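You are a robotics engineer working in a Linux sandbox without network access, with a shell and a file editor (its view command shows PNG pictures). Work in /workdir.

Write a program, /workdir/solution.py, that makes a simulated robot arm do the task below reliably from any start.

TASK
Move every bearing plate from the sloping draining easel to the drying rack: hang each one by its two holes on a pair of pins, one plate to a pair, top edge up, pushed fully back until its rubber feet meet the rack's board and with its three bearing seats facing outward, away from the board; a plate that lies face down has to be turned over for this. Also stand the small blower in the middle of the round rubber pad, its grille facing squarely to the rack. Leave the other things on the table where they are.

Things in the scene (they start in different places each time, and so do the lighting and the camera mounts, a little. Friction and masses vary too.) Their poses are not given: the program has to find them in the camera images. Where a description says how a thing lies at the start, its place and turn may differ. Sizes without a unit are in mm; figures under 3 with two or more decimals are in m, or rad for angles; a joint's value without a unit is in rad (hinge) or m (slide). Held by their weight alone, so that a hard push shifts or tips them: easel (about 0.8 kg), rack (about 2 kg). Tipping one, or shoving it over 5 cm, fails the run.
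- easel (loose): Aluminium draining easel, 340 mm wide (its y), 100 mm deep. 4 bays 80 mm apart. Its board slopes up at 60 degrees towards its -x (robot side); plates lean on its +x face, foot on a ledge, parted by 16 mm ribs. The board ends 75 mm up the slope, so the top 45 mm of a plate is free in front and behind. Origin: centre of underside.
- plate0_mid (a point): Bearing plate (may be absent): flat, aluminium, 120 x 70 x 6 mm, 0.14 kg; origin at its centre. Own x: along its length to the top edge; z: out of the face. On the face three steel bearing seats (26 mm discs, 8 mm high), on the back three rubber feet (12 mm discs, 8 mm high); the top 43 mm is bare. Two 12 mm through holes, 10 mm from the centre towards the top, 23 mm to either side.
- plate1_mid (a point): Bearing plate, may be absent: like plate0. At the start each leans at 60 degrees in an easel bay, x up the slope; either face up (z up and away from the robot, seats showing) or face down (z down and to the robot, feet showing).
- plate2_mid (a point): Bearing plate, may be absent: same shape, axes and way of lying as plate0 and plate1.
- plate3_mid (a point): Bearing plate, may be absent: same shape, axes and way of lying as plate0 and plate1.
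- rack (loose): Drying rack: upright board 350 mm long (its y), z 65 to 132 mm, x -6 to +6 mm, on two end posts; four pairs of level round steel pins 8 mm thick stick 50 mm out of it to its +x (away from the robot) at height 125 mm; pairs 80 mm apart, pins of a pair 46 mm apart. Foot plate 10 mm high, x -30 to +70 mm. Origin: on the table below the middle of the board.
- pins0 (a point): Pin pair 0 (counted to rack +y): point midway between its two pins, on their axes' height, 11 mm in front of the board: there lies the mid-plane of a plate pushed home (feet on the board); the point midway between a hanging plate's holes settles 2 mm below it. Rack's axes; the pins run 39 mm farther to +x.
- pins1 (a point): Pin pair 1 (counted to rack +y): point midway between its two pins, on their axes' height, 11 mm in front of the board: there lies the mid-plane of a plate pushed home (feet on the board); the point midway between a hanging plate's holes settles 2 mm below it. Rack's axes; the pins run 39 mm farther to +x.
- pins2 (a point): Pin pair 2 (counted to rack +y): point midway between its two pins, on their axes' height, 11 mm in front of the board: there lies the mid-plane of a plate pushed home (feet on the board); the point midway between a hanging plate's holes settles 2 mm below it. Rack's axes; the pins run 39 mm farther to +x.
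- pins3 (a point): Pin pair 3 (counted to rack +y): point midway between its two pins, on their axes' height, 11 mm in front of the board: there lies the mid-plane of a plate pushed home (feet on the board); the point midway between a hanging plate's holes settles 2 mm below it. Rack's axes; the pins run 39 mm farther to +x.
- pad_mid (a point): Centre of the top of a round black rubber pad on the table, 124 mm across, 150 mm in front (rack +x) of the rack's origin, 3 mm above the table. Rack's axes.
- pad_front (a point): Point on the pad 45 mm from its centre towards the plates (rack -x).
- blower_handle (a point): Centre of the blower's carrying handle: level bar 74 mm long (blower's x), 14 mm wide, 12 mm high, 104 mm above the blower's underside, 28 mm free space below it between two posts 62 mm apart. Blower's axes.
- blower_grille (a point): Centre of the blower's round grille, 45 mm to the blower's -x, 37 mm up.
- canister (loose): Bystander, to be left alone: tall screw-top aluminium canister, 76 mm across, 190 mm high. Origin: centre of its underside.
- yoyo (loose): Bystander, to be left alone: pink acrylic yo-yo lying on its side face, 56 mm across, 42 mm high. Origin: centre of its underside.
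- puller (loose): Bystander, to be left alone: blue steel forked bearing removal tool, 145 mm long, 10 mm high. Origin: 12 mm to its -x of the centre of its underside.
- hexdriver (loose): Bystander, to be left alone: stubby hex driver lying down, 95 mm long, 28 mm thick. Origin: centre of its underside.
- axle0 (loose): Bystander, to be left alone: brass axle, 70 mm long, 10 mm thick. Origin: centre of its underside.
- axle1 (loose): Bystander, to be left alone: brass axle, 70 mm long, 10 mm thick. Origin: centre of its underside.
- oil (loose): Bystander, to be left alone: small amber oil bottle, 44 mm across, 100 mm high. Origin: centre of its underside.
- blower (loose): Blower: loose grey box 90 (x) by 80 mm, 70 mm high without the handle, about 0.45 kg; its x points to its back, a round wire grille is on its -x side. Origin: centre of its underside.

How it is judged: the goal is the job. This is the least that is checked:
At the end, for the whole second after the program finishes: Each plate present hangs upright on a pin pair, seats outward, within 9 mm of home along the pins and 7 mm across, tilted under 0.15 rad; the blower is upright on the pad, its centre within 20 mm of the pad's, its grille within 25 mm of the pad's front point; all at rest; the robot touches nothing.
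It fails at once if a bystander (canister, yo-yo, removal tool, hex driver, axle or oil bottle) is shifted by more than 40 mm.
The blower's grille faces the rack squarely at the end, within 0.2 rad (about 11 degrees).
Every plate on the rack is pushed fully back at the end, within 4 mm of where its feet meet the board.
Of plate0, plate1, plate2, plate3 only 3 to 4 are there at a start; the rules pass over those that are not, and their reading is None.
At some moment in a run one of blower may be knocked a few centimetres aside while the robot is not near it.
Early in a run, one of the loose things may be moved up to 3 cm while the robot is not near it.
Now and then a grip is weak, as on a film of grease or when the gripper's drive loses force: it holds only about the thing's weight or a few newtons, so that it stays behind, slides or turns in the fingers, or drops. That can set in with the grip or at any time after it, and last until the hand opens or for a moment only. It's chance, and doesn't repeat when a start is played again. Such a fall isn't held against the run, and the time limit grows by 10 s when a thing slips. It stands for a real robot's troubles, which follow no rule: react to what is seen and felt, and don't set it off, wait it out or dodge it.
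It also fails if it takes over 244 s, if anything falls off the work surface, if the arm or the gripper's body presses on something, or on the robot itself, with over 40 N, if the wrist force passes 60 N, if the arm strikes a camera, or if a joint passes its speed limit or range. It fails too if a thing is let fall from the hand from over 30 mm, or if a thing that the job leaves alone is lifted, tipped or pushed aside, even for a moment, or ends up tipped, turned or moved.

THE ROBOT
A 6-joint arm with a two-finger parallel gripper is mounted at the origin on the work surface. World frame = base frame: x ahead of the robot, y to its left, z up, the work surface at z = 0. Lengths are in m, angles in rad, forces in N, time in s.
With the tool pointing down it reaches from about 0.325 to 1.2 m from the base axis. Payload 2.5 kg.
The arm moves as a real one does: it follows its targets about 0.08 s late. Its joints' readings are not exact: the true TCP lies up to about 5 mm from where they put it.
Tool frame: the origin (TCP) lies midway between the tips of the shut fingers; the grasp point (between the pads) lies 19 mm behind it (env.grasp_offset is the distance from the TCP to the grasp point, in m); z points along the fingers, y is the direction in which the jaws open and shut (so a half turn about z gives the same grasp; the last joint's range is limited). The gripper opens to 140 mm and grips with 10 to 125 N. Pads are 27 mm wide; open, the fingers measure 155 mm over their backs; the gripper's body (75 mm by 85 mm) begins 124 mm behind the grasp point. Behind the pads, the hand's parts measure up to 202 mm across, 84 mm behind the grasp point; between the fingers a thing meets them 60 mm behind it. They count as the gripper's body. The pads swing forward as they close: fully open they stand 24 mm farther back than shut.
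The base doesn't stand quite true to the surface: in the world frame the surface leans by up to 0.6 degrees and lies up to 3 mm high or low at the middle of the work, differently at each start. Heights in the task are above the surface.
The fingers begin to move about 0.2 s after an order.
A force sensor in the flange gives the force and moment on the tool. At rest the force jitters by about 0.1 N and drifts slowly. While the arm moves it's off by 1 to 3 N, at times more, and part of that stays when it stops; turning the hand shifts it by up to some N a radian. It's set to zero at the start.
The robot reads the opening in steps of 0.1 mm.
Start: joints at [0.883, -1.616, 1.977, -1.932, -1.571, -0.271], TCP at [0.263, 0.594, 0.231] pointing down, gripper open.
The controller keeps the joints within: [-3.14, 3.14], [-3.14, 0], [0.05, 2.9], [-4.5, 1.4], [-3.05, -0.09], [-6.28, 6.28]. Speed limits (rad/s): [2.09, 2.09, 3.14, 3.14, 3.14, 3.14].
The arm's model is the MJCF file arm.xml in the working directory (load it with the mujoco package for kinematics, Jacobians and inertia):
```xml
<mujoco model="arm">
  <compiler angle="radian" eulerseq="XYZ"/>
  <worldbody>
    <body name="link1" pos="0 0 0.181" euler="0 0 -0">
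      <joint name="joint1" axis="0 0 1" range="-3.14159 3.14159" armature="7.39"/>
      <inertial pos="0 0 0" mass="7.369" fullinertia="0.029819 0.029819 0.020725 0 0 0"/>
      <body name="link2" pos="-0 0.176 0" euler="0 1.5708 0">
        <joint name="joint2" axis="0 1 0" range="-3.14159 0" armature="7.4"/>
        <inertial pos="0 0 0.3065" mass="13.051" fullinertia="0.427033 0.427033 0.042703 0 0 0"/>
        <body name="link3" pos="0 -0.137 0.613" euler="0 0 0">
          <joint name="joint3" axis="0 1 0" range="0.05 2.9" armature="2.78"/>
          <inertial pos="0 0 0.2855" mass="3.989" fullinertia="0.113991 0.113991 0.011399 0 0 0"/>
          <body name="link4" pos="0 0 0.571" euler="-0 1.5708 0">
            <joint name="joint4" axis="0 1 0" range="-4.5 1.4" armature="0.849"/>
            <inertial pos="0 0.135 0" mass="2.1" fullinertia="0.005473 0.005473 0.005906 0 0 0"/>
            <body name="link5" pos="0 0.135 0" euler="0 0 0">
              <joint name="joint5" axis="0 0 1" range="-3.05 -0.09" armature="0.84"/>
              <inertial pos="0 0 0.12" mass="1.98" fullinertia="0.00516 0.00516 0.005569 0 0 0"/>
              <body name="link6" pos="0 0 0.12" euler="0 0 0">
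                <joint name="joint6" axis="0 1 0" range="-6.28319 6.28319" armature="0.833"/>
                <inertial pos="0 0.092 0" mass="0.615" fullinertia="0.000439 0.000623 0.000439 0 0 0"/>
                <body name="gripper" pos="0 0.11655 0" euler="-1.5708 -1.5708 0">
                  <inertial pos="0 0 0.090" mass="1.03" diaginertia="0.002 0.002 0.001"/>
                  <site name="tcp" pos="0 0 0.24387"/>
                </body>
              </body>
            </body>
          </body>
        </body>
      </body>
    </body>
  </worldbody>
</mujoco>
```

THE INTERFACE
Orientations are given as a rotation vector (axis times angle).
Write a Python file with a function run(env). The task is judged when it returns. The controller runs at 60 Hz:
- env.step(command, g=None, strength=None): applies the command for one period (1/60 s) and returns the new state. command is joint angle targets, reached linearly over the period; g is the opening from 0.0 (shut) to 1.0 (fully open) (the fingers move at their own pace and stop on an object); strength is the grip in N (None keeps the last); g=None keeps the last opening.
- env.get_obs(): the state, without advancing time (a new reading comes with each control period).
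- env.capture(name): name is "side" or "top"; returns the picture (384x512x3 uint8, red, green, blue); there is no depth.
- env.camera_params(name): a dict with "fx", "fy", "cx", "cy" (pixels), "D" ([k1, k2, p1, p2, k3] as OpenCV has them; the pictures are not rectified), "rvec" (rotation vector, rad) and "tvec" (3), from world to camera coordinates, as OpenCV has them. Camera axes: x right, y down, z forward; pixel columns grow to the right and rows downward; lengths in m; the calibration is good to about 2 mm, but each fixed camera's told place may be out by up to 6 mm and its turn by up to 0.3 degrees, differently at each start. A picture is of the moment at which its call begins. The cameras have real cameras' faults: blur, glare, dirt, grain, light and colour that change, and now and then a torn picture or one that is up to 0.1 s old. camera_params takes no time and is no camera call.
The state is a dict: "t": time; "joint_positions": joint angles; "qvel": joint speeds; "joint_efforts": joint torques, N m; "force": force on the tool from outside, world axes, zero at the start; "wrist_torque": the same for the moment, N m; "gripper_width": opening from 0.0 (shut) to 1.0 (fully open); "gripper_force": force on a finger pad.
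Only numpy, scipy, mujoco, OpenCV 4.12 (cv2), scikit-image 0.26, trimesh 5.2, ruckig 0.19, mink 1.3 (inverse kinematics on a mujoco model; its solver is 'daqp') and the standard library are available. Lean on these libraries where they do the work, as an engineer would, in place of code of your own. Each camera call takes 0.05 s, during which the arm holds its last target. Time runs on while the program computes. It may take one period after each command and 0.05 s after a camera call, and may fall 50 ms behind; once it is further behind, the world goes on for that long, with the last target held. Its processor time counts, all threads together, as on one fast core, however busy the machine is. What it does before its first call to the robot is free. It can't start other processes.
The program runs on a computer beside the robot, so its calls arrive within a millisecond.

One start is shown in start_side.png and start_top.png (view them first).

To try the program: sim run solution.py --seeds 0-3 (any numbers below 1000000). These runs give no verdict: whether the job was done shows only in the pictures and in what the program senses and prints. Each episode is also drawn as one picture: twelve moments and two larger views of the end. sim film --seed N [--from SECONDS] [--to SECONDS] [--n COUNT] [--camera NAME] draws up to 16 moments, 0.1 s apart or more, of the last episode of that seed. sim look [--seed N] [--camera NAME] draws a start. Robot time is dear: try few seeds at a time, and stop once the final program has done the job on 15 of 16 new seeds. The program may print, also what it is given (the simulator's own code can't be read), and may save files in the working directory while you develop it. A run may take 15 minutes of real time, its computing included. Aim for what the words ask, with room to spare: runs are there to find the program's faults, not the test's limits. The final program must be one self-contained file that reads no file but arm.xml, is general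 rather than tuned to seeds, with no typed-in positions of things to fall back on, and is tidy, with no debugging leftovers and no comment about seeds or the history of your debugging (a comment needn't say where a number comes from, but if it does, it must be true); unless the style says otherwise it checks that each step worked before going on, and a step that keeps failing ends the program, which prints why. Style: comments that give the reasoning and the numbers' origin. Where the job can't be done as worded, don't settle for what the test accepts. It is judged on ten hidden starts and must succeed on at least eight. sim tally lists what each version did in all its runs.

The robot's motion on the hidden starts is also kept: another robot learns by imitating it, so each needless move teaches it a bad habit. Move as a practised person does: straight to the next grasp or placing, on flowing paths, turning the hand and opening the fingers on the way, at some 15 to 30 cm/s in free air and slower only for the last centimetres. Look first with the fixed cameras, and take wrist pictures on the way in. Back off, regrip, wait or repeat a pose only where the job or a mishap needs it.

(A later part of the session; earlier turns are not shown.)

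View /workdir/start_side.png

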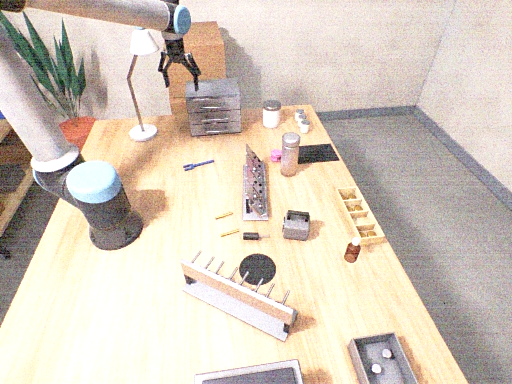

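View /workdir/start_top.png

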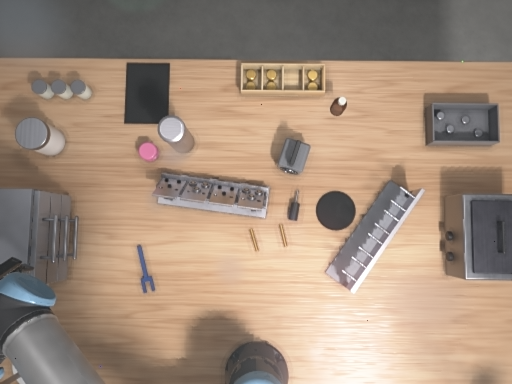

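```bash
cd /workdir && wc -l solution.py && sed -n 1,620p solution.py
```

```bash
cd /workdir && sed -n 620,1250p solution.py
```

```text
1217 solution.py
"""Hang the bearing plates on the drying rack, then stand the blower on its pad."""
import copy
import itertools
from collections import deque

import cv2
import mink
import mujoco
import numpy as np
import ruckig
from scipy import ndimage
from scipy.optimize import least_squares

cv2.setNumThreads(1)  # Processor time counts over all threads, so more of them gain nothing.

MM = 1e-3
DT = 1 / 60
UP = np.array([0.0, 0.0, 1.0])


class Failure(Exception):
    """A step kept failing; the message says why."""


class Slip(Exception):
    """The thing in the hand is gone."""


# ---------------------------------------------------------------- poses (4 x 4 matrices, metres)

def pose(p=(0, 0, 0), rotvec=(0, 0, 0)):
    T = np.eye(4)
    T[:3, :3] = cv2.Rodrigues(np.array(rotvec, float))[0]
    T[:3, 3] = p
    return T


def flat(x, y, yaw):
    return pose((x, y, 0), (0, 0, yaw))


def frame(p_mm, x, z):
    """The pose at p_mm with the given x and z axes."""
    T = pose(np.array(p_mm) * MM)
    T[:3, :3] = np.array([x, np.cross(z, x), z]).T
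    return T


def apply(T, p):
    return np.asarray(p) @ T[:3, :3].T + T[:3, 3]


def yaw_of(T):
    return np.arctan2(T[1, 0], T[0, 0])


def turn_between(A, B):
    return cv2.Rodrigues(B[:3, :3] @ A[:3, :3].T)[0].ravel()


def distance(A, B):
    return np.linalg.norm(A[:3, 3] - B[:3, 3])


def unit(v):
    return v / np.linalg.norm(v, axis=-1, keepdims=True)


inv = np.linalg.inv
HALF_TURN = flat(0, 0, np.pi)
TURN_OVER = pose(rotvec=(np.pi, 0, 0))  # A plate, about its long axis.


# ---------------------------------------------------------------- models of the things (mm)

def box_edges(lo, hi, axes):
    for corner, k in itertools.product(itertools.product((0, 1), repeat=3), axes):
        if not corner[k]:
            a = np.where(corner, hi, lo)
            yield a, np.where(np.arange(3) == k, hi, a)


class Shape:
    """Edges, cut into short pieces that are matched one by one, and the boxes that hide them."""

    def __init__(self):
        self.solids, self.pieces, self.rods = [], [], []

    def line(self, a, b, T=np.eye(4)):
        n = max(1, round(np.linalg.norm(np.subtract(b, a)) / 30))
        p = apply(T, np.linspace(a, b, n + 1) * MM)
        self.pieces += zip(p[:-1], p[1:])
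        return self

    def box(self, lo, hi, T=np.eye(4), axes=(0, 1, 2)):
        """A solid box; its edges along `axes` are matched if they are over 5 pixels (15 mm) long."""
        self.solids.append((inv(T), np.array(lo) * MM, np.array(hi) * MM))
        for a, b in box_edges(lo, hi, axes):
            if np.linalg.norm(b - a) > 15:
                self.line(a, b, T)
        return self

    def ring(self, centre, radius, count, T=np.eye(4)):
        a = np.linspace(0, 2 * np.pi, count + 1)
        radius *= 2 / (1 + np.cos(np.pi / count))  # So that the chords straddle the circle.
        p = apply(T, (centre + radius * np.c_[np.cos(a), np.sin(a), 0 * a]) * MM)
        self.pieces += zip(p[:-1], p[1:])
        return self

    def rod(self, a, b, radius, tip=False):
        """A cylinder, whose outline depends on where it is seen from; `tip` adds its end at b."""
        self.rods.append((np.array(a) * MM, np.array(b) * MM, radius * MM, tip))
        return self

    def rounded_box(self, lo, hi, radius):
        """A box with a cylinder along each edge, of whose outline the body hides the inner side."""
        inner = np.add(lo, radius), np.subtract(hi, radius)
        self.box(np.add(lo, 0.22 * radius), np.subtract(hi, 0.22 * radius), axes=())
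        for a, b in box_edges(*inner, (0, 1, 2)):
            self.rod(a, (a + b) / 2, radius).rod((a + b) / 2, b, radius)
        return self

    def seen(self, T, view):
        """Six points (own axes) on each piece that neither the thing itself nor the arm hides."""
        eye = apply(inv(T), view.cam.eye)
        pieces = list(self.pieces)
        for a, b, radius, tip in self.rods:
            side = radius * unit(np.cross(b - a, eye - a))
            pieces += [(a + side, b + side), (a - side, b - side)] + [(b - side, b + side)] * tip
        ends = np.array(pieces)
        s = np.linspace(0.12, 0.88, 6)[:, None]
        points = ends[:, :1] * (1 - s) + ends[:, 1:] * s
        hidden = view.behind_arm(apply(T, points))
        for to_box, lo, hi in self.solids:  # Ray-box test; shrunk so that a box shows its own edges.
            origin = apply(to_box, points)
            ray = apply(to_box, eye) - origin + 1e-12
            t0, t1 = (lo + 0.3 * MM - origin) / ray, (hi - 0.3 * MM - origin) / ray
            hidden |= np.minimum(t0, t1).max(-1).clip(0) < np.maximum(t0, t1).min(-1)
        return points[~hidden.any(1)]


# Sizes are the task's unless marked "measured" (from the cameras' pictures).
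ROW = (120, 40, -40, -120)  # y of the easel's bays and of the rack's pin pairs.
PIN_Z = 125
HOME_X = 17  # Mid-plane of a plate whose feet meet the board.
TIP_X = 59  # Mid-plane of a plate whose back meets the pins' tips: 6 + 50 + 3.
HOLES = 10  # Plate x of the holes.
FEET = np.array([(-1.5, 0, -7), (-40, 19, -7), (-40, -19, -7)]) * MM  # Centres; x and y measured.

CANISTER = Shape().ring((0, 0, 190), 35, 12).rod((0, 0, 10), (0, 0, 180), 38)  # Its lid's rim is rounded.
PAD = flat(0.15, 0, 0)  # In the rack's axes; it was seen to move with the rack.


def blower_shape():
    shape = Shape().rounded_box((-45, -40, 0), (45, 40, 70), 8).box((-37, -7, 98), (37, 7, 110))
    return shape.rod((-31, 0, 72), (-31, 0, 96), 7).rod((31, 0, 72), (31, 0, 96), 7)


def plate_shape(T=np.eye(4)):
    """A plate at T, either side up: the seats' bores lie opposite the feet and look as wide."""
    shape = Shape().box((-60, -35, -3), (60, 35, 3), T)
    for x, y, _ in FEET / MM:
        shape.ring((x, y, 10), 6, 6, T)
    return shape


def rack_shape(pairs):
    shape = Shape().box((-30, -175, 0), (70, 175, 10)).box((-6, -175, 65), (6, 175, 132), axes=(0, 2))
    for x, z in ((-6, 65), (6, 132), (-6, 130)):  # The rear top edge is bevelled and shows 2 mm lower.
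        shape.line((x, -175, z), (x, 175, z))
    shape.ring((150, 0, 3), 62, 24)
    for y, half in itertools.product(pairs, (-23, 23)):
        shape.rod((18, y + half, PIN_Z), (56, y + half, PIN_Z), 4, tip=True)
    return shape


def hanging(x, y, z):
    """An upright plate, seats outward, in the rack's axes, with the middle of its holes at x, y, z."""
    return frame((x, y, z - HOLES), (0, 0, 1), (1, 0, 0))


def leaning(bay):
    """A face-up plate in the easel's axes; its lower edge rests at x 29.5, z 30 (measured)."""
    c, s = np.cos(np.pi / 3), np.sin(np.pi / 3)
    return frame((29.5 - 60 * c, bay, 30 + 60 * s), (-c, 0, s), (s, 0, c))


def easel_shape(bays):
    shape = Shape().box((-50, -170, 0), (50, 170, 6))
    shape.box((-60, -170, -17), (15, 170, -11), leaning(0), axes=())  # Board.
    shape.box((-66, -170, -17), (-60, 170, 12), leaning(0), axes=())  # Ledge.
    for bay in ROW:
        P = leaning(bay)
        if bay in bays:  # Only a plate's upper half stands clear of the ribs.
            shape.box((-10, -35, -3), (60, 35, 3), P, axes=())
            shape.line((60, -35, 3), (60, 35, 3), P).line((60, -35, -3), (60, 35, -3), P)
            shape.line((0, 35, 3), (60, 35, 3), P).line((0, -35, 3), (60, -35, 3), P)
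        else:
            shape.line((15, -35, -11), (15, 35, -11), P).line((15, -35, -17), (15, 35, -17), P)
    return shape


# ---------------------------------------------------------------- pictures

SIZE = (512, 384)
FOUND = 0.45  # Least mean edge credit of a thing that is there; true fits scored over 0.52, even in glare.
SURELY_FOUND = 0.58  # The same for a thing that need not be there.
FEW_PIECES = 10  # With fewer edge pieces in sight, a fit says nothing.
FEET_SEEN = 0.8  # Least correlation of feet; on start pictures feet gave over 0.89 and seats under 0.72.


class Camera:
    """A pinhole camera; its pictures are rectified first."""

    def __init__(self, par):
        K = np.array([[par["fx"], 0, par["cx"]], [0, par["fy"], par["cy"]], [0, 0, 1.0]])
        T = pose(par["tvec"], par["rvec"])
        self.P, self.eye = K @ T[:3], inv(T)[:3, 3]
        self.maps = cv2.initUndistortRectifyMap(K, np.array(par["D"], float), None, K, SIZE, cv2.CV_32FC1)

    def project(self, p):
        h = p @ self.P[:, :3].T + self.P[:, 3]
        return h[..., :2] / h[..., 2:]


def sample(image, uv, method=cv2.INTER_LINEAR):
    grid = np.ascontiguousarray(uv, np.float32).reshape(len(uv), -1, 2)
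    values = cv2.remap(image, grid, None, method, borderMode=cv2.BORDER_REPLICATE)
    return values.reshape(uv.shape[:-1] + image.shape[2:])


def blur(image, sigma):
    return cv2.GaussianBlur(image, (0, 0), sigma)


def thumbnail(image):
    return cv2.resize(image, (64, 48), interpolation=cv2.INTER_AREA)


class View:
    """Frames of one camera merged into two channels that don't depend on the exposure.

    `lum` is brightness over that of the neighbourhood; `warm` is red minus blue over brightness,
    which tells grey metal from wood in shadow as well as in light.
    """

    def __init__(self, cam, frames, arm_balls):
        self.cam, self.arm_balls = cam, arm_balls
        frames = [f.astype(np.float32) for f in frames]
        frames = [f * (100 / max(f[::8, ::8].mean(), 1)) for f in frames]
        rgb = sum(frames)
        if len(frames) == 3:  # The median of three drops a torn frame.
            a, b, c = frames
            rgb = np.maximum(np.minimum(a, b), np.minimum(np.maximum(a, b), c))
        red, green, blue = cv2.split(cv2.remap(rgb, *cam.maps, cv2.INTER_LINEAR))
        lum = (red + green + blue) / 3
        level = cv2.resize(blur(thumbnail(lum), 3), SIZE) + 3
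        self.lum = lum / level
        self.warm = blur(red - blue, 0.7) / (blur(lum, 0.7) + 0.1 * level)
        channels = (blur(self.lum, 0.6), self.warm)
        self.grad = cv2.merge([cv2.Scharr(c, -1, *d, scale=1 / 32) for d in ((1, 0), (0, 1)) for c in channels])

    def behind_arm(self, p):
        balls, sight = self.arm_balls[:, :3] - self.cam.eye, p - self.cam.eye
        along = unit(sight) @ balls.T
        near = (balls ** 2).sum(1) - along ** 2 < self.arm_balls[:, 3] ** 2
        return (near & (along < np.linalg.norm(sight, axis=-1, keepdims=True))).any(-1)

    def greyness(self):
        """0 on the wood, which fills most of any neighbourhood, up to 1 on colourless things."""
        wood = cv2.resize(blur(ndimage.percentile_filter(thumbnail(self.warm), 65, 11), 1.5), SIZE)
        return np.clip(1 - self.warm / np.maximum(wood, 0.05), 0, 1)

    def edge_credit(self, uv, normal):
        """0..1 for the contrast across each piece, of either sign; it saturates so glints can't rule."""
        g = sample(self.grad, uv)
        g = sum(g[..., i, :] for i in range(g.shape[-2])) / g.shape[-2]
        contrast = np.hypot(g[..., 0] * normal[:, 0] + g[..., 2] * normal[:, 1],
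                            g[..., 1] * normal[:, 0] + g[..., 3] * normal[:, 1])
        return contrast / (contrast + 0.06)


def normals(uv):
    d = unit(uv[:, -1] - uv[:, 0])
    return np.c_[-d[:, 1], d[:, 0]]


def patches(cam, image, size, height, count):
    """Poses of the `count` best matches for a bright rectangle within the arm's reach, yaw within 90 degrees."""
    cell = 6 * MM
    xs, ys = np.arange(0.2, 1.0, cell), np.arange(-0.65, 0.65, cell)
    ground = np.stack(np.meshgrid(xs, ys, [height], indexing="ij"), -1)[:, :, 0]
    plan = sample(image, cam.project(ground))
    r = int((np.hypot(*size) / 2 + 0.02) / cell)
    u, v = np.mgrid[-r:r + 1, -r:r + 1] * cell
    yaws = np.arange(-np.pi / 2, np.pi / 2, 0.025 / max(size))
    maps = []
    for a in yaws:  # Mean inside the rectangle less the mean in a 20 mm band round it.
        out = np.maximum(abs(u * np.cos(a) + v * np.sin(a)) - size[0] / 2,
                         abs(v * np.cos(a) - u * np.sin(a)) - size[1] / 2)
        inner, band = out < 0, (out > 0.004) & (out < 0.02)
        kernel = (inner / inner.sum() - band / band.sum()).astype(np.float32)
        maps.append(cv2.filter2D(plan, -1, kernel, borderType=cv2.BORDER_REPLICATE))
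    maps = np.array(maps)
    best, found = maps.max(0), []
    for _ in range(count):
        i, j = np.unravel_index(best.argmax(), best.shape)
        found.append(flat(xs[i], ys[j], yaws[maps[:, i, j].argmax()]))
        cv2.circle(best, (int(j), int(i)), int(max(size) / 2 / cell), -1, -1)
    return found


def search(shape, view, T, reach, turn):
    """Try shifts within `reach` in T's own x and y and turns within `turn`, a pixel apart. Gives (mean credit, pose)."""
    step = 3 * MM
    ticks = np.arange(-round(reach / step), round(reach / step) + 1) * step
    shifts = np.array([(x, y, 0) for x in ticks for y in ticks]) @ T[:3, :3].T
    points, best = shape.seen(T, view)[:, 1::3], (0.0, T)
    if len(points) < FEW_PIECES:
        return best
    for angle in np.linspace(-turn, turn, 2 * int(np.ceil(turn * np.abs(points[..., :2]).max() / step)) + 1):
        turned = T @ flat(0, 0, angle)
        world = apply(turned, points)
        uv = view.cam.project(world)
        moves = view.cam.project(world[:, 0] + shifts[:, None]) - uv[:, 0]
        score = view.edge_credit(uv + moves[:, :, None], normals(uv)).mean(1)
        if score.max() > best[0]:
            best = (score.max(), pose(shifts[score.argmax()]) @ turned)
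    return best


def refine(shape, view, T, spread=(0.02, 0.02, 0, 0, 0, 0.1)):
    """Sub-pixel fit. `spread` is how far each of x, y, z and the three turns may be expected to move."""
    points = shape.seen(T, view)
    if len(points) < FEW_PIECES:
        return T
    spread = np.array(spread)
    x, index, middles = np.zeros(6), np.arange(len(points)), points.mean(1)

    def at(x):
        return T @ pose(*(x * spread).reshape(2, 3))

    for reach in (2.0, 1.25):  # Pixels searched to either side of each piece.
        uv = view.cam.project(apply(at(x), points))
        normal, offsets = normals(uv), np.arange(-reach, reach + 0.01, 0.25)
        credit = view.edge_credit(uv + offsets[:, None, None, None] * normal[:, None], normal)
        peaks = (credit[1:-1] >= credit[:-2]) & (credit[1:-1] > credit[2:])
        i = (peaks * credit[1:-1] * np.exp(-0.5 * (offsets[1:-1, None] / reach) ** 2)).argmax(0) + 1
        a, b, c = (credit[i + k, index] for k in (-1, 0, 1))
        offset = offsets[i] + 0.125 * np.clip((a - c) / (a - 2 * b + c - 1e-9), -1, 1)
        weight = peaks.any(0) * b / 0.3
        start = view.cam.project(apply(at(x), middles))
        # Over a pixel or two the projection is as good as linear in the pose.
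        slope = np.array([((view.cam.project(apply(at(x + d), middles)) - start) * normal).sum(1)
                          for d in 0.01 * np.eye(6)]).T / 0.01
        J = np.vstack([weight[:, None] * slope, np.eye(6)])
        goal = np.r_[weight * offset, -x]
        x = x + least_squares(lambda d: J @ d - goal, np.zeros(6), lambda d: J.copy(), loss="soft_l1", ftol=1e-3).x
    return at(x)


def in_fingers(x, y, roll=0.0, pitch=0.0):
    """A plate's displacement between the pads: a shift in its plane, and turns about the pads' middle."""
    pads = pose((46 * MM, 0, 0))
    return pose((x, y, 0)) @ pads @ pose(rotvec=(0, pitch, roll)) @ inv(pads)


def match_feet(view, P, shifts, turns=((0, 0),)):
    """Find a plate's three black feet near pose P, trying `shifts` in its plane and (roll, pitch) `turns`.

    Gives the displacement found, the feet's pixels, and the correlation of the picture with a drawing
    of the feet, which stays high behind dirt and glare where their contrast is low.
    """
    log = np.log(view.lum + 0.1)
    dark = blur(log, 1.75) - blur(log, 1.25)  # Peaks on dark spots some 4 pixels across.
    best = (-np.inf, None)
    for turn in turns:
        feet = apply(in_fingers(0, 0, *turn), FEET) + shifts[:, None]
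        response = sample(dark, view.cam.project(apply(P, feet)))
        score = response.sum(1) + 3 * response.min(1)  # All three must show.
        if score.max() > best[0]:
            best = (score.max(), (*shifts[score.argmax(), :2], *turn))
    P = P @ in_fingers(*best[1])
    uv = view.cam.project(apply(P, FEET))
    window = np.mgrid[-1.25:1.26:0.0625, -1.25:1.26:0.0625].reshape(2, -1).T
    response = sample(dark, uv[:, None] + window, cv2.INTER_LANCZOS4)
    spots = uv + window[response.argmax(1)]
    patch = view.cam.project(apply(P, plane_grid((-52, 12), (-28, 28), 2) + (0, 0, FEET[0, 2])))
    drawing = -np.exp(-((patch[:, None] - spots) ** 2).sum(2) / (2 * 1.6 ** 2)).sum(1)
    shading = np.c_[patch - patch.mean(0), np.ones(len(patch))]
    both = np.c_[drawing, sample(log, patch)]
    both -= shading @ np.linalg.lstsq(shading, both, rcond=None)[0]
    return best[1], spots, np.corrcoef(both.T)[0, 1]


def plane_grid(xs, ys, step):
    """Points (m) over the given x and y ranges (mm) at z = 0, y running fastest."""
    return np.array([(x, y, 0) for x in np.arange(xs[0], xs[1] + 0.1, step)
                     for y in np.arange(ys[0], ys[1] + 0.1, step)]) * MM


def feet_show(view, P):
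    """Whether the plate at P, whose z is taken as the side in sight, shows its feet."""
    return match_feet(view, P @ TURN_OVER, plane_grid((-4, 12), (-6, 6), 1))[2] > FEET_SEEN


def read_bay(view, easel, bay):
    """The pose (easel's axes) of the plate in a bay, or None."""
    P = leaning(bay)
    if feet_show(view, easel @ P):
        return P @ TURN_OVER
    # On start pictures the relief of seats was 0.069 or more, that of an empty bay under 0.03.
    return P if relief(view, easel @ P @ pose((-16 * MM, 0, 5 * MM)), 28, 20) > 0.04 else None


def reread_bay(view, easel, bay):
    """Like read_bay, for a plate that a jolt may have left leaning flatter or askew."""
    if read_bay(view, easel, bay) is None:
        return None
    P = leaning(bay)
    # A square pose is kept unless another fits clearly better. The ledge stops a plate going lower,
    # so the 12 mm search is centred 9 mm up the slope; one that is askew stands a little off the board.
    best, best_score = P, 1.12 * search(plate_shape(), view, easel @ P, 3 * MM, 0)[0]
    for turn in itertools.product(np.linspace(-0.24, 0.24, 7), np.linspace(0, 0.32, 5), np.linspace(-0.2, 0.2, 5)):
        score, T = search(plate_shape(pose(rotvec=turn)), view, easel @ P @ pose((9 * MM, 0, 3 * MM)), 12 * MM, 0)
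        if score > best_score:
            best, best_score = inv(easel) @ T @ pose(rotvec=turn), score
    return best @ TURN_OVER if feet_show(view, easel @ best) else best


def relief(view, T, half_x, half_y):
    """How unevenly bright a patch is along its y. Shading and edges that run along y add nothing."""
    points = plane_grid((-half_x, half_x), (-half_y, half_y), 4).reshape(half_x // 2 + 1, -1, 3)
    return np.abs(np.diff(np.log(sample(view.lum, view.cam.project(apply(T, points))) + 0.1), 2)).mean()


def grille_is_behind(views, blower):
    """Whether the blower's fit is back to front. Measured relief: grille 0.06 to 0.3, plain face about 0.03."""
    votes = 0.0
    for (name, view), sign in itertools.product(views.items(), (1, -1)):
        end = blower.seen[name] @ frame((-47 * sign, 0, 37), (0, 0, 1), (-sign, 0, 0))
        # From above, a face is only ever seen at a grazing angle; from the side that would blur it with its edges.
        if unit(view.cam.eye - end[:3, 3]) @ end[:3, 2] > (0.03 if name == "top" else 0.25):
            votes += sign * np.clip(relief(view, end, 20, 24) - 0.06, -0.03, 0.1)
    return votes < -0.015


class Thing:
    """A thing on the table, with its pose as each camera sees it.

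    The cameras' calibrations were seen to disagree by up to 17 mm, so each has a pose of its own,
    and `T`, the pose that the arm goes by, is their mean.
    """

    def __init__(self, shape, views, guesses, turn):
        """Take the guess that fits best, each being searched within 15 mm and `turn`."""
        self.shape, self.score, self.scores, self.seen = shape, 0.0, {}, {}
        for guess in guesses:
            top_score, top = search(shape, views["top"], guess, 15 * MM, turn)
            side_score, side = search(shape, views["side"], top, 18 * MM, 0.02)
            if (top_score + side_score) / 2 > self.score:
                self.score = (top_score + side_score) / 2
                self.scores, self.seen = {"top": top_score, "side": side_score}, {"top": top, "side": side}
        self.seen = {name: refine(shape, views[name], T) for name, T in self.seen.items()}

    @property
    def T(self):
        both = self.seen["top"] + self.seen["side"]
        return flat(*both[:2, 3] / 2, yaw_of(both))

    def turn_round(self):
        self.seen = {name: T @ HALF_TURN for name, T in self.seen.items()}

    def seems_moved(self, name, view):
        """A check quick enough to be made on the move: does the outline fit badly, or better nearby?"""
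        here = search(self.shape, view, self.seen[name], 0, 0)[0]
        nearby = search(self.shape, view, self.seen[name], 36 * MM, 0)[0]
        return 0 < here < 0.7 * self.scores[name] or nearby > 1.08 * here

    def follow(self, name, view, reach, turn):
        """Find the thing again in one camera's view and move both poses with it. Tells whether it was found."""
        score, T = search(self.shape, view, search(self.shape, view, self.seen[name], reach, 0)[1], 9 * MM, turn)
        if score < 0.85 * self.scores[name]:  # Turned too far for the shift to be found alone.
            score, T = search(self.shape, view, self.seen[name], reach, turn)
        if score < 0.75 * self.scores[name]:
            return False
        motion = refine(self.shape, view, T) @ inv(self.seen[name])
        self.seen = {camera: motion @ seen for camera, seen in self.seen.items()}
        return True


# ---------------------------------------------------------------- the arm

STROKE = 0.14
JOINT_STEP = 0.85 * np.array([2.09, 2.09, 3.14, 3.14, 3.14, 3.14]) * DT  # 85 % of the speed limits.
FAST, NEAR, CREEP = 0.29, 0.12, 0.015  # m/s. Contact at CREEP was measured to peak near 5 N.


def progress(length, angle, speed):
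    """A jerk-limited run from 0 to 1, one value a period, within `speed`, 1 m/s^2, 1.5 rad/s and 4 rad/s^2."""
    length, angle = max(length, 1e-3), max(angle, 1e-3)
    accel = min(1.0 / length, 4.0 / angle)
    goal, run_ = ruckig.InputParameter(1), ruckig.Trajectory(1)
    goal.target_position, goal.max_velocity = [1.0], [min(speed / length, 1.5 / angle)]
    goal.max_acceleration, goal.max_jerk = [accel], [8 * accel]
    ruckig.Ruckig(1).calculate(goal, run_)
    return np.array([run_.at_time(t)[0][0] for t in np.arange(DT, run_.duration, DT)] + [1.0])


def flowing_path(start, legs):
    """Tool poses, one a period, along legs (goal, speed, blend).

    A leg sets off while the one before is slowing down, which rounds their corner within `blend`.
    """
    plan, last, first, blend_before = [], start, 0, 0
    for goal, speed, blend in legs:
        shift, turn = goal[:3, 3] - last[:3, 3], turn_between(last, goal)
        s = progress(np.linalg.norm(shift), np.linalg.norm(turn), speed)
        if plan:
            _, s_before, shift_before, _ = plan[-1]
            first += len(s_before) - min(np.sum((1 - s_before) * np.linalg.norm(shift_before) < blend_before),
                                         np.sum(s * np.linalg.norm(shift) < blend_before),
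                                         len(s_before) // 2, len(s) // 2, 27)  # 27 periods to stop from FAST.
        plan.append((first, s, shift, turn))
        last, blend_before = goal, blend
    for i in range(first + len(s)):
        T = start.copy()
        for begin, s, shift, turn in plan:
            if i >= begin:
                k = s[min(i - begin, len(s) - 1)]
                T[:3, 3] += k * shift
                T[:3, :3] = cv2.Rodrigues(k * turn)[0] @ T[:3, :3]
        yield T


class Arm:
    def __init__(self, env):
        self.env = env
        model = mujoco.MjModel.from_xml_path("arm.xml")
        self.commanded, self.measured = mink.Configuration(model), mink.Configuration(model)
        self.task = mink.FrameTask("tcp", "site", 1.0, 1.0)
        self.limits = [mink.ConfigurationLimit(model)]
        self.obs = env.get_obs()
        self.commanded.update(self.obs["joint_positions"])
        self.target = self.before = self.start = self.tcp()
        self.forces = deque([self.obs["force"]], 12)
        self.held_width = None
        self.firm_force, self.firm = 0.0, True  # The pads' force of a sound grip, and whether they have it.
        self.weakened = False  # Set when they lose or regain it: the thing may have slid then.

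    def tcp(self):
        self.measured.update(self.obs["joint_positions"])
        return self.measured.get_transform_frame_to_world("tcp", "site").as_matrix()

    def width(self):
        return self.obs["gripper_width"] * STROKE

    def force(self, periods):
        return np.mean(list(self.forces)[-periods:], 0)

    def balls(self):
        """The arm as balls (x, y, z, radius), for working out what it hides; radii judged from the pictures."""
        tcp, data = self.tcp(), self.measured.data
        shoulder, forearm, *wrist = (data.body(n).xpos for n in ("link2", "link3", "link4", "link5", "link6", "gripper"))
        elbow = shoulder + 0.613 * data.body("link2").xmat[2::3]
        chain = [shoulder, elbow, forearm, *wrist, apply(tcp, (0, 0, -0.12)), tcp[:3, 3]]
        radii = (0.07, 0.07, 0.06, 0.065, 0.065, 0.06, 0.06, 0.03)
        return np.array([(*p, r) for a, b, r in zip(chain, chain[1:], radii)
                         for p in np.linspace(a, b, 2 + int(np.linalg.norm(b - a) / r))])

    def step(self, T=None, gap=None, strength=None):
        """One period. Raises Slip when the fingers have closed past a thing that they held."""
        self.before, q = self.target, self.commanded.q
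        if T is not None:
            self.task.set_target(mink.SE3.from_matrix(T))
            for _ in range(2):
                move = mink.solve_ik(self.commanded, [self.task], 1.0, "daqp", 1e-8, limits=self.limits)
                self.commanded.integrate_inplace(move, 1.0)
            if np.abs(self.task.compute_error(self.commanded)).max() > 5 * MM:
                raise Failure("the hand's goal is out of reach")
            self.target = T
        periods = 1 + int(np.abs((self.commanded.q - q) / JOINT_STEP).max())  # More than one if a joint would race.
        for joints in np.linspace(q, self.commanded.q, periods + 1)[1:]:
            self.obs = self.env.step(joints, None if gap is None else gap / STROKE, strength)
        self.forces.append(self.obs["force"])
        if self.held_width is not None:
            firm, self.firm = self.firm, self.obs["gripper_force"] > self.firm_force
            self.weakened |= firm != self.firm
            if self.width() < 0.4 * self.held_width:
                self.held_width = None
                self.brake()
                raise Slip

    def hold(self, seconds, gap=None):
        for _ in range(round(seconds / DT)):
            self.step(gap=gap)

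    def brake(self):
        """Run out of the present motion in 0.15 s."""
        shift = self.target[:3, 3] - self.before[:3, 3]
        turn = self.target[:3, :3].T @ turn_between(self.before, self.target)
        for k in np.linspace(0.9, 0, 9):
            self.step(pose(k * shift) @ self.target @ pose(rotvec=k * turn))

    def move(self, *legs, gap=None, alarm=None):
        """Follow the legs; False if stopped by `alarm`, which is asked once, 7 cm before the goal.

        Meeting something with 20 N, far above the sensor's error in motion, also stops the arm.
        """
        rest, trail = self.force(3), [self.target] * 7
        for T in flowing_path(self.target, legs):
            self.step(T, gap)
            trail.append(T)
            if np.linalg.norm(self.force(2) - rest) > 20:
                for back in trail[-7:-16:-1]:  # The arm is five periods behind: retrace from just before that.
                    self.step(back)
                self.hold(0.2)
                print("the hand met something in its way")
                return False
            if alarm and distance(T, legs[-1][0]) < 0.07:
```

```text
            if alarm and distance(T, legs[-1][0]) < 0.07:
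                if alarm():
                    self.brake()
                    return False
                alarm = None
        return True

    def feel(self, direction, far, limit=1.8, creep=CREEP, speed=None, give_way=False):
        """Creep along `direction` until resisted by `limit` N; gives the tool's pose then, or None.

        The sensor's error changes with every quick move, so its zero is taken during the first 0.15 s.
        `speed(gone)` may allow more than creeping after that. With `give_way` the hand yields to side forces.
        """
        gone, v, zero = 0.0, creep / 2, None
        for count in itertools.count():
            if count == 9:
                zero = self.force(5)
            load = self.force(2) - (self.force(9) if zero is None else zero)
            resistance = -load @ direction
            # The sensor is noisier at speed, and while the last move dies away.
            if resistance > limit + 40 * max(v - CREEP, 0) + (1.5 if zero is None else 0):
                # The target leads the arm by 0.08 s: call it back, or the arm would press on.
                here = self.tcp()
                self.step(pose(direction * ((here - self.target)[:3, 3] @ direction)) @ self.target)
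                return here
            if gone >= far:
                return None
            v += np.clip((speed(gone) if speed and zero is not None else creep) - v, -0.3 * DT, 0.3 * DT)
            shift = direction * v * DT
            if give_way and zero is not None:
                across = load + resistance * direction
                # Contacts were measured at about 10 N/mm; this gain is stable with the arm's lag.
                shift = shift + unit(across + 1e-9) * np.clip(np.linalg.norm(across) - 1.2, 0, 5) * 0.015 * MM
            gone += v * DT
            self.step(pose(shift) @ self.target)

    def grasp(self, thickness, strength):
        """Close on a thing and tell whether it is held."""
        gap = self.width()
        for _ in range(60):
            gap = max(gap - 0.12 * DT, 0)  # Half the fingers' own pace, so that the first pad doesn't knock it.
            self.step(gap=gap if gap > thickness else 0.0, strength=strength)
            if self.width() < thickness + 3 * MM and self.obs["gripper_force"] > 0.5 * strength:
                break
        self.hold(3 * DT)
        # Under load the opening was seen to read 2 to 4 mm less than the thing's thickness.
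        if max(1.5 * MM, thickness - 8 * MM) < self.width() < thickness + 4 * MM:
            self.held_width, self.firm_force, self.firm, self.weakened = self.width(), 0.5 * strength, True, False
        return self.held_width is not None

    def release(self, gap):
        self.held_width = None
        for _ in range(60):
            self.step(gap=gap)
            if self.width() > gap - 6 * MM:
                return
        raise Failure("the fingers do not open")

    def easier_grasp(self, grasp, later_turn):
        """`grasp` or its half-turned twin: the nearer one, unless the last joint would run out of range."""
        def cost(T):
            turn = turn_between(self.target, T)
            last_joint = self.commanded.q[5] - turn[2] - later_turn  # With the tool down it turns against the yaw.
            return np.linalg.norm(turn) + 10 * max(abs(last_joint) - 5.0, 0)
        return min(grasp, grasp @ HALF_TURN, key=cost)


# ---------------------------------------------------------------- the job

class Aim:
    """Kalman filter (mm, rack's axes) for where the held plate's holes really are.

    State: their offset from where the joint readings put them (x, y, z), and the side camera's
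    bias across and up its picture. The camera fixes the offset across its line of sight; a touch
    fixes it along one axis. The holes leave 2 mm of play round the pins.
    """

    SIGHT_NOISE = 0.5  # A sixth of a pixel.

    def __init__(self):
        # Compared with touches, the camera put plates 1 +- 0.7 mm too high in its picture, +- 0.6 mm across.
        self.state, self.cov = np.array([0, 0, 0, 0, 1.0]), np.diag([4, 4, 4, 0.6, 0.7]) ** 2

    @property
    def offset(self):
        return self.state[:3]

    def spread(self, axis):
        return np.sqrt(self.cov[axis, axis])

    def doubt(self, x, y, z, bias=0.0):
        self.cov = self.cov + np.diag([x, y, z, bias, bias]) ** 2

    def observe(self, row, value, noise):
        gain = self.cov @ row / (row @ self.cov @ row + noise ** 2)
        self.state = self.state + gain * (value - row @ self.state)
        self.cov = self.cov - np.outer(gain, row @ self.cov)

    def touched(self, axis, offset, noise=0.2):
        self.observe(np.eye(5)[axis], offset, noise)

    @staticmethod
    def picture_rows(sight):
        across = unit(np.cross(sight, UP))
        return np.r_[across, 1, 0], np.r_[np.cross(across, sight), 0, 1]

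    def sighted(self, sight, offset):
        """Take in an offset that is only right across the line of `sight`."""
        for row in self.picture_rows(sight):
            self.observe(row, row[:3] @ offset, self.SIGHT_NOISE)

    def expects(self, sight, offset):
        """Whether the height seen is within three standard deviations of what is known."""
        row = self.picture_rows(sight)[1]
        return abs(row[:3] @ offset - row @ self.state) < 3 * np.sqrt(row @ self.cov @ row + self.SIGHT_NOISE ** 2)


PINCH = frame((32, 0, 0), (0, -1, 0), (-1, 0, 0))  # Fingertips 28 mm down a plate's bare 43 mm.
DOWN = frame((0, 0, 0), (1, 0, 0), (0, 0, -1))
HANDLE = pose((0, 0, 104 * MM))
HANDLE_DEPTH = pose((0, 0, 15 * MM))  # Fingertips 9 mm below the handle, 19 mm above the box.
GAP = 36 * MM  # Clears a plate or the handle by over 10 mm a side and keeps the knuckles narrow.
GRIP_FORCE = 70  # N; ample for 1.4 N of plate or 4.4 N of blower, and it squares them in the jaws.
SIGHT_X, SIGHT_Z = 97, 156  # Holes here: the side camera sees all three feet clear of the pins' tips.
REST_X, REST_Z = 42, PIN_Z + 4 + 70  # Holes here: the plate's lower edge rests on top of the pins.
TRIES = 4


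def clearance(T, long_thing):
    """Distance from T's origin to the footprint of the easel or the rack."""
    return np.linalg.norm((np.abs(apply(inv(long_thing), T[:3, 3])[:2]) - (0.06, 0.175)).clip(0))


def hand_room(tool, gap, posts):
    """The least room (m) between the hand and upright cylinders (x, y, radius, height).

    The hand is taken as a wedge that widens from the pads to the knuckles and the body.
    """
    room = np.inf
    for back in np.arange(0, 0.26, 0.01):
        half_x, half_y = min(0.014 + 0.17 * back, 0.045), min(gap / 2 + 0.008 + 0.55 * back, 0.1)
        points = apply(tool, [(x, y, -back) for x in (-half_x, 0, half_x) for y in np.linspace(-half_y, half_y, 9)])
        for x, y, radius, height in posts:
            room = min(room, np.maximum(np.hypot(*(points[:, :2] - (x, y)).T) - radius, points[:, 2] - height).min())
    return room


def roomy(grasps, gap, posts):
    """The first of the grasps that leaves 15 mm of room, more than the cameras' error, or else the roomiest."""
    return max(grasps, key=lambda tool: min(hand_room(tool, gap, posts), 15 * MM))


class Job:
    def __init__(self, env):
        self.env, self.arm = env, Arm(env)
        self.cams = {name: Camera(env.camera_params(name)) for name in ("top", "side")}
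        self.free_pairs = list(ROW)  # In this order no hung plate stands between the side camera and the next.
        self.aim = self.aim_before = Aim()
        self.grip = None  # The held plate's pose in the tool's axes.
        self.shifted = False  # Whether that has changed since the grasp.
        self.pins_seen = None  # The rack's exact pose in the side camera's picture.
        self.plates = {}  # {bay: the plate's pose in the easel's axes}
        self.first_view = self.rack = self.easel = self.blower = self.canister = None

    # ------------------------------------------------------------ looking

    def look(self, names=("top", "side"), frames=3):
        shots = {name: [self.env.capture(name) for _ in range(frames)] for name in names}
        balls = self.arm.balls()
        return {name: View(self.cams[name], shots[name], balls) for name in names}

    def survey(self):
        views = self.look()
        self.first_view = views["top"]
        # Easel and rack are the long grey patches; the rack is the one with pins and a pad in front.
        long_ones = patches(self.cams["top"], views["top"].greyness(), (0.1, 0.35), 0.02, 3)
        self.rack = Thing(rack_shape(ROW), views, [T @ half @ flat(-0.015, 0, 0) for T in long_ones
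                                                   for half in (np.eye(4), HALF_TURN)], 0.06)
        self.easel = Thing(easel_shape(ROW), views, [T for T in long_ones if distance(T, self.rack.T) > 0.1], 0.06)
        for name, thing in (("rack", self.rack), ("easel", self.easel)):
            if thing.score < FOUND:
                raise Failure(f"the {name} is not to be seen")
        self.find_blower(views)
        self.plates = {bay: P for bay in ROW if (P := read_bay(views["top"], self.easel.seen["top"], bay)) is not None}
        if len(self.plates) < 3:  # There are at least three, so let the fingers find out.
            self.plates = {bay: self.plates.get(bay, leaning(bay)) for bay in ROW}

    def find_blower(self, views):
        spots = [T for T in patches(self.cams["top"], views["top"].greyness(), (0.09, 0.08), 0.06, 12)
                 if min(clearance(T, self.rack.T), clearance(T, self.easel.T)) > 0.02]
        self.blower = Thing(blower_shape(), views, [T @ flat(0, 0, a) for T in spots for a in (0, np.pi / 2)], 0.3)
        if self.blower.score < FOUND:
            raise Failure("no upright blower is to be seen")
        # Start with the end that the top camera sees as the front, and let the picture correct that.
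        if apply(inv(self.blower.T), self.cams["top"].eye)[0] > 0:
            self.blower.turn_round()
        if grille_is_behind(views, self.blower):
            self.blower.turn_round()
        # The canister is the one bystander that stands higher than the blower's handle.
        spots = [T for T in patches(self.cams["top"], views["top"].greyness(), (0.07, 0.07), 0.19, 16)
                 if 0.06 < distance(T, self.blower.T) < 0.35 and clearance(T, self.easel.T) > 0]
        canister = Thing(CANISTER, views, [T @ flat(x, y, 0) for T in spots for x in (-0.015, 0.015) for y in (-0.015, 0.015)], 0)
        self.canister = canister if canister.score > SURELY_FOUND else None

    def canister_post(self):
        return [(*self.canister.T[:2, 3], 0.038, 0.19)] if self.canister else []

    def above(self, height):
        """A leg that lifts the hand straight up to `height` before it travels, if it is lower."""
        rise = height - self.arm.target[2, 3]
        return [(pose(UP * rise) @ self.arm.target, FAST, 0.04)] if rise > 5 * MM else []

    def go(self, *legs, gap=None):
        if not self.arm.move(*legs, gap=gap):
            raise Failure("the hand's way is blocked")

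    def stand_clear(self):
        """After a mishap: look again from where the arm began, where it hides nothing."""
        start = self.arm.easier_grasp(pose(0.05 * UP) @ self.arm.start, 0)
        self.go(*self.above(0.28), (start, FAST, 0), gap=GAP)
        self.arm.hold(0.15)
        return self.look()

    def approach(self, thing, camera, legs, gap=None, reach=36 * MM):
        """Follow `legs()`, checking on the way in that the thing still lies where it was seen. False if blocked."""
        moved = False

        def alarm():
            nonlocal moved
            moved = thing.seems_moved(camera, self.look([camera], 1)[camera])
            return moved

        if self.arm.move(*legs(), gap=gap, alarm=alarm):
            return True
        if not moved:
            return False
        print("something seems to have moved; looking again")
        before = thing.T
        thing.follow(camera, self.look([camera])[camera], reach, 0.3)
        if thing is self.rack:
            self.pins_seen = None
        # After a shift of more than the fingers' clearance, line up afresh before going in.
        return self.arm.move(*legs()[-2 if distance(before, thing.T) > 8 * MM else -1:], gap=gap)

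    # ------------------------------------------------------------ from the easel to the rack

    def pick_plate(self, bay, gap):
        def plate():
            return self.easel.T @ self.plates[bay]

        def legs():
            grasp = plate() @ inv(self.grip)
            rise = self.above(0.24) if distance(grasp, self.arm.target) > 0.15 else []
            return rise + [(grasp @ pose((0, 0, -0.1)), FAST, 0.04), (grasp, NEAR, 0)]

        # Turning a plate over costs nothing: it is a half turn more about the upright on the way.
        turn = turn_between(plate(), self.rack.T @ hanging(0, 0, 0))[2]
        self.grip = inv(self.arm.easier_grasp(plate() @ PINCH, turn)) @ plate()
        if self.shifted:  # What was learned from that plate doesn't hold for one as it comes from the easel.
            self.aim, self.shifted = self.aim_before, False
        self.aim_before = copy.copy(self.aim)
        # Measured from plate to plate: the place in the bay varies by some mm, x and z by under 1 mm.
        self.aim.doubt(0.8, 5, 0.6, 0.3)
        self.easel.shape = easel_shape(self.plates)
        return self.approach(self.easel, "top", legs, gap) and self.arm.grasp(6 * MM, GRIP_FORCE)

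    def tool_for(self, x, y, z):
        """The tool pose that brings the held plate's holes to x, y, z (mm, rack's axes)."""
        return self.rack.T @ hanging(*(np.array([x, y, z]) - self.aim.offset)) @ inv(self.grip)

    def holes(self, tool):
        """Where the joint readings put the held plate's holes (mm, rack's axes)."""
        return apply(inv(self.rack.T) @ tool @ self.grip, (HOLES * MM, 0, 0)) / MM

    def carry_plate(self, pair):
        # Up and off the board, until the lower edge is above the other plates and the 190 mm canister.
        lift = pose(0.16 * UP) @ self.arm.target @ pose((0, 0, -0.04))
        self.rack.shape = rack_shape(self.free_pairs)
        # The camera looks down too steeply to give the height to 2 mm: unless that is known, go by the pins' tops.
        touch_first = self.aim.spread(2) > 1

        def legs():
            if touch_first:
                return [(lift, 0.24, 0.06), (self.tool_for(REST_X + 15, pair, REST_Z + 70), FAST, 0.03),
                        (self.tool_for(REST_X, pair, REST_Z + 28), NEAR, 0)]
            return [(lift, 0.24, 0.06), (self.tool_for(SIGHT_X + 10, pair, 250), FAST, 0.05),
                    (self.tool_for(SIGHT_X, pair, SIGHT_Z), 0.18, 0)]

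        if not self.approach(self.rack, "side", legs):
            raise Failure("the plate's way to the rack is blocked")
        if touch_first:
            self.feel_height(pair)

    def sight_plate(self):
        """Measure the held plate against the pins with the one camera, so that its errors cancel.
< truncated lines 296-332 >
...(False, SIGHT_Z)):
            if turn_over:
                print("no feet face the rack; turning the plate over")
                quarter = self.arm.target @ flat(0, 0, -np.sign(self.arm.commanded.q[5]) * np.pi / 2)
                self.grip = self.grip @ TURN_OVER
                self.aim.doubt(0.5, 10, 0)
                self.go((quarter, NEAR, 0.05), (self.tool_for(SIGHT_X, pair, z), NEAR, 0))
            goal = self.tool_for(SIGHT_X, pair, z)
            if distance(goal, self.arm.target) > 2 * MM:
                self.go((goal, NEAR, 0))
            if self.sight_plate():
                if z == SIGHT_Z:
                    return
                self.go((self.tool_for(SIGHT_X, pair, SIGHT_Z), NEAR, 0))
                self.sight_plate()
                return
        raise Failure("the held plate's feet are not to be seen")

    def push_on(self, pair, aside=0.0):
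        """Try to thread the plate and push it until its feet meet the board. Tells whether it is home.

        The rack was seen to skid at about 4 N, so the hand goes at 1 cm/s and stops at 1.5 N wherever
        the pins' tips or the board may be met.
        """
        inward, gentle = -self.rack.T[:3, 0], 0.01
        margin = min(2 * self.aim.spread(0) + 1.5, 10)
        at = TIP_X + margin + 1.5  # 1.5 mm pass while the force's zero is taken.
        self.go((self.tool_for(at, pair + aside, PIN_Z), NEAR, 0))

        def speed(gone):  # 3 mm to slow down in.
            return 0.045 if HOME_X + margin + 3 < at - gone / MM < TIP_X - margin else gentle

        for _ in range(TRIES):
            stop = self.arm.feel(inward, (at - HOME_X + margin + 8) * MM, 1.5, gentle, speed, give_way=True)
            if stop is None:
                raise Failure("the plate met neither pins nor board")
            x, y, _ = self.holes(stop)
            at, before = x + self.aim.offset[0], at
            # Short of where the board should be, a stop only counts when it comes twice at the same place.
            if at < HOME_X + 2 or (at < HOME_X + margin + 3 and before - at < 2.2):
                self.aim.touched(0, HOME_X - x)
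                self.aim.touched(1, pair - y, 1.0)
                return True
            if at > TIP_X - margin - 4:
                self.aim.touched(0, TIP_X - x)
                self.aim.doubt(0.3, 0, 0)  # The touch may have nudged the rack.
                break
            self.go((pose(-inward * 1.5 * MM) @ self.arm.target, NEAR, 0))  # It rubs on the pins: ease off, go on.
            at += 1.5
        x = self.holes(self.arm.target)[0] + self.aim.offset[0]
        self.go((pose(inward * (x - TIP_X - 4) * MM) @ self.arm.target, 0.04, 0))
        return False

    def feel_height(self, pair):
        """From above the pins, rest the plate's lower edge on them to learn its height; go on to be sighted."""
        drop = self.holes(self.arm.target)[2] + self.aim.offset[2] - REST_Z
        stop = self.arm.feel(-UP, (drop + 20) * MM, speed=lambda gone: 0.045 if drop - gone / MM > 12 else CREEP)
        if stop is None:
            raise Failure("the plate does not meet the pins from above")
        self.aim.touched(2, REST_Z - self.holes(stop)[2])
        self.shifted, self.arm.weakened = self.shifted or self.arm.weakened, False
        self.go((self.tool_for(REST_X + 6, pair, REST_Z + 10), NEAR, 0.005),
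                (self.tool_for(SIGHT_X, pair, REST_Z + 6), 0.15, 0.015), (self.tool_for(SIGHT_X, pair, SIGHT_Z), 0.15, 0))

    def thread_plate(self, pair):
        self.show_feet(pair)
        for attempt in range(TRIES):
            if self.aim.spread(2) < 1:
                aimed = self.aim.offset[1]
                if self.push_on(pair):
                    return
                # With the height freshly felt the fault is to one side, likely the one that meeting the tips
                # has moved the estimate to. Steps of 2 mm, the holes' play, can't pass over them.
                steps = np.array([2, -2, 4, -4, 6, -6][:2 + 2 * attempt]) * (1 if self.aim.offset[1] < aimed else -1)
                if self.aim.spread(2) < 0.3 and any(self.push_on(pair, y) for y in steps):
                    return
                print("the holes miss the pins")
                self.aim.doubt(0, 3, 3, 0.5)
            self.go((self.tool_for(82, pair, self.holes(self.arm.target)[2] + self.aim.offset[2]), NEAR, 0.008),
                    (self.tool_for(82, pair, REST_Z + 14), 0.15, 0.008), (self.tool_for(REST_X, pair, REST_Z + 10), NEAR, 0))
            self.feel_height(pair)
            if attempt:  # The rack may have been pushed askew by now.
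                self.pins_seen = None
            self.show_feet(pair)
        raise Failure("the plate does not go on to the pins")

    def hang_plate(self, pair):
        self.thread_plate(pair)
        # Let it down the last 2 mm on to the pins, which also gives the height for the next plate.
        self.arm.step(pose(self.rack.T[:3, 0] * 0.4 * MM) @ self.arm.target)  # Unload the rubber feet.
        stop = self.arm.feel(-UP, 7 * MM, 1.5, 0.007)
        if stop is not None:  # Not when a weak grip lets the plate ride up. A hole met off centre stops it 0.3 mm sooner.
            self.aim.touched(2, PIN_Z - 1.7 - self.holes(stop)[2], 0.4)
        self.shifted |= self.arm.weakened
        self.arm.release(GAP)
        self.free_pairs.remove(pair)

    def move_plates(self):
        fallen, misses = 0, dict.fromkeys(ROW, 0)
        while self.plates or fallen:
            if not self.plates:  # Last, because the fingers need the neighbouring bays empty.
                self.return_fallen()
                fallen -= 1
                continue
            bay, pair, held = next(iter(self.plates)), self.free_pairs[0], False
            # A mishap leaves the plates' places less sure, so the fingers then open wider.
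            gap = GAP + 20 * MM * any(misses.values())
            try:
                if held := self.pick_plate(bay, gap):
                    self.carry_plate(pair)
                    self.hang_plate(pair)
                    del self.plates[bay]
                    continue
                print("the fingers got no plate")
            except Slip:
                print("the plate slipped from the fingers")
            misses[bay] += 1
            if misses[bay] > TRIES:
                raise Failure("the plate can't be held")
            count = len(self.plates)
            self.reread_easel(self.easel.T @ self.plates[bay] @ inv(self.grip))
            if not held and misses[bay] > 1 and count + fallen + len(ROW) - len(self.free_pairs) == len(ROW):
                self.plates.pop(bay, None)  # Twice nothing, and there may be just three: the picture misled.
            elif held:
                fallen += count - len(self.plates)
        if len(self.free_pairs) > 1:
            raise Failure("fewer than three plates were found")

    def reread_easel(self, grasp):
        """After a miss or a slip: which of the plates are still in their bays, and how they lie now."""
        if distance(grasp, self.arm.target) < 0.12:  # Still at the easel, which the camera sees past the hand.
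            self.arm.release(GAP)
            self.go((grasp @ pose((0, 0, -0.12)), NEAR, 0))
            self.arm.hold(0.15)
            view = self.look(["top"])["top"]
        else:
            view = self.stand_clear()["top"]
        if self.easel.seems_moved("top", view):
            self.easel.follow("top", view, 36 * MM, 0.3)
        self.plates = {bay: P for bay in self.plates if (P := reread_bay(view, self.easel.seen["top"], bay)) is not None}

    # ------------------------------------------------------------ a plate that has fallen

    def find_fallen(self):
        """A flat-lying plate: it fits the model, and where the first picture showed none."""
        views, first = self.stand_clear(), self.first_view
        top = views["top"]
        self.find_blower(views)
        change = np.clip(abs(top.greyness() - first.greyness()) + abs(blur(top.lum - first.lum, 1)), 0, 0.6)
        spots = [T for T in patches(top.cam, change, (0.12, 0.07), 0.014, 8)
                 if clearance(T, self.easel.T) > 0 and distance(T, self.blower.T) > 0.06]
        lying = pose((0, 0, 11 * MM))  # On its 8 mm feet or seats.
        plate = Thing(plate_shape(lying), views, [T @ half for T in spots for half in (np.eye(4), HALF_TURN)], 0.2)
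        if plate.score < SURELY_FOUND:
            raise Failure("the fallen plate does not lie flat where it can be seen")
        return plate.T @ lying, feet_show(top, plate.seen["top"] @ lying)

    def return_fallen(self):
        """Take a fallen plate by its long edges and lean it in the easel again, the side up that lay up."""
        bay, wide = ROW[2], 96 * MM
        for _ in range(TRIES):
            plate, face_down = self.find_fallen()
            # Leaning 30 degrees to the plate's top, the hand leans as much the other way at the easel.
            posts = self.canister_post() + [(*self.blower.T[:2, 3], 0.055, 0.07), (*self.blower.T[:2, 3], 0.037, 0.11)]
            for y in np.linspace(-0.16, 0.16, 12):
                posts += [(*apply(self.rack.T, (0.025, y, 0))[:2], 0.033, 0.175), (*apply(self.easel.T, (0, y, 0))[:2], 0.04, 0.09)]
            grasp = roomy([plate @ pose((38 * MM, 0, 0), (0, lean, 0)) @ DOWN for lean in (0.52, 0.26, 0)], wide, posts)
            if hand_room(grasp, wide, posts) < 0:
                raise Failure("there is no room for the hand at the fallen plate")
            goal = self.easel.T @ leaning(bay)
            turn = np.angle(np.exp(1j * (yaw_of(goal) - yaw_of(plate))))
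            grasp = self.arm.easier_grasp(grasp, turn)
            goal = goal @ inv(plate) @ grasp
            self.go((pose(0.25 * UP) @ grasp, FAST, 0.05), (pose(0.022 * UP) @ grasp, 0.15, 0), gap=wide)
            # The table's height is only known to some mm: touch it, then allow for the pads' swing forward.
            if self.arm.feel(-UP, 0.045, 2.5) is None:
                raise Failure("the table is not where it should be")
            self.go((pose(5 * MM * UP) @ self.arm.target, NEAR, 0))
            try:
                if not self.arm.grasp(70 * MM, GRIP_FORCE):
                    self.arm.release(wide)
                    self.go(*self.above(0.1))
                    continue
                up_slope, _, off_board = (self.easel.T @ leaning(bay))[:3, :3].T
                self.go((pose(0.25 * UP) @ self.arm.target, 0.2, 0.05), (pose(0.16 * UP + 0.03 * off_board) @ goal, FAST, 0.05),
                        (pose(0.03 * up_slope + 0.025 * off_board) @ goal, NEAR, 0))
                self.arm.feel(-off_board, 0.04)
                self.go((pose(2 * MM * off_board) @ self.arm.target, NEAR, 0))
                self.arm.feel(-up_slope, 0.05)
            except Slip:
                print("the plate slipped from the fingers")
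                continue
            self.arm.release(wide)
            self.go((self.arm.target @ pose((0, 0, -0.06)), NEAR, 0.02), *self.above(0.24))
            self.plates[bay] = leaning(bay) @ (TURN_OVER if face_down else np.eye(4))
            return
        raise Failure("the fallen plate can't be picked up")

    # ------------------------------------------------------------ the blower

    def carry_blower(self):
        """Take the blower by its handle and set it down on the pad. The jaws square it as they close."""
        # Beside the canister the hand leans along the handle, so that its knuckles pass it.
        grasps = [self.blower.T @ HANDLE @ pose(rotvec=(0, lean, 0)) @ DOWN @ HANDLE_DEPTH for lean in (0, -0.3, 0.3, -0.6, 0.6)]
        grasp = roomy(grasps, GAP, self.canister_post())
        grip = inv(self.arm.easier_grasp(grasp, turn_between(self.blower.T, self.rack.T)[2])) @ self.blower.T

        def legs():
            tool = self.blower.T @ inv(grip)
            return self.above(0.23) + [(pose(0.125 * UP) @ tool, FAST, 0.04), (tool, NEAR, 0)]

        if not (self.approach(self.blower, "side", legs, GAP, 0.1) and self.arm.grasp(14 * MM, GRIP_FORCE)):
            self.arm.release(GAP)
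            raise Slip
        start, goal = self.arm.target, self.rack.T @ PAD @ inv(grip)
        # Low, so that it would land upright: over the hex driver, or over the easel if that is in the way.
        way = np.linspace(start, goal, 10)[2:]
        height = 0.12 if min(clearance(T, self.easel.T) for T in way) < 0.06 else 0.06
        lift = height * UP
        if self.canister and distance(self.canister.T, self.blower.T) < 0.12:  # Its corners need 60 mm to swing round.
            lift = lift + 0.02 * unit((self.blower.T - self.canister.T)[:3, 3])
        self.go((pose(lift) @ start, 0.15, 0.02), (pose(height * UP) @ goal, 0.25, 0.02),
                (pose(0.028 * UP) @ goal, NEAR, 0))
        # It may have slid down in the fingers and land early, so the force is watched from 3 cm up.
        if self.arm.feel(-UP, 0.045, 2.5, 0.012, lambda gone: 0.04 if gone < 0.016 else 0.012) is None:
            raise Failure("the blower does not meet the pad")
        self.arm.release(GAP)
        self.go((pose(0.12 * UP) @ self.arm.target, FAST, 0))

    def blower_in_place(self):
        """Check in the side camera's picture, where the rack and its plates hide the blower's lower front."""
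        view = self.look(["side"])["side"]
        goal = self.rack.seen["side"] @ PAD @ pose(3 * MM * UP)
        shape = blower_shape().box((-156, -175, 0), (-125, 175, 190), axes=())
        score, T = search(shape, view, goal, 30 * MM, 0.4)
        T = refine(shape, view, T)
        off, turn = distance(T, goal), turn_between(goal, T)[2]
        print(f"blower: {off / MM:.0f} mm from the pad's centre, turned {turn:.2f} rad, fit {score:.2f}")
        return score > FOUND and off < 14 * MM and abs(turn) < 0.14

    def move_blower(self):
        view = self.look(["top"])["top"]  # The arm, still at the rack, hides it from the side.
        if self.blower.seems_moved("top", view) and not self.blower.follow("top", view, 0.1, 0.5):
            self.find_blower(self.stand_clear())
        elif self.canister and self.canister.seems_moved("top", view):
            self.canister.follow("top", view, 36 * MM, 0)
        for _ in range(TRIES):
            try:
                self.carry_blower()
                if self.blower_in_place():
                    return
            except Slip:
                print("the blower is not in the hand")
            self.find_blower(self.stand_clear())
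            if distance(self.blower.T, self.rack.T @ PAD) < 10 * MM and abs(turn_between(self.blower.T, self.rack.T)[2]) < 0.1:
                return
        raise Failure("the blower can't be set on the pad")


def run(env):
    job = Job(env)
    try:
        job.survey()
        job.move_plates()
        job.move_blower()
    except Failure as failure:
        print("stopped:", failure)
```

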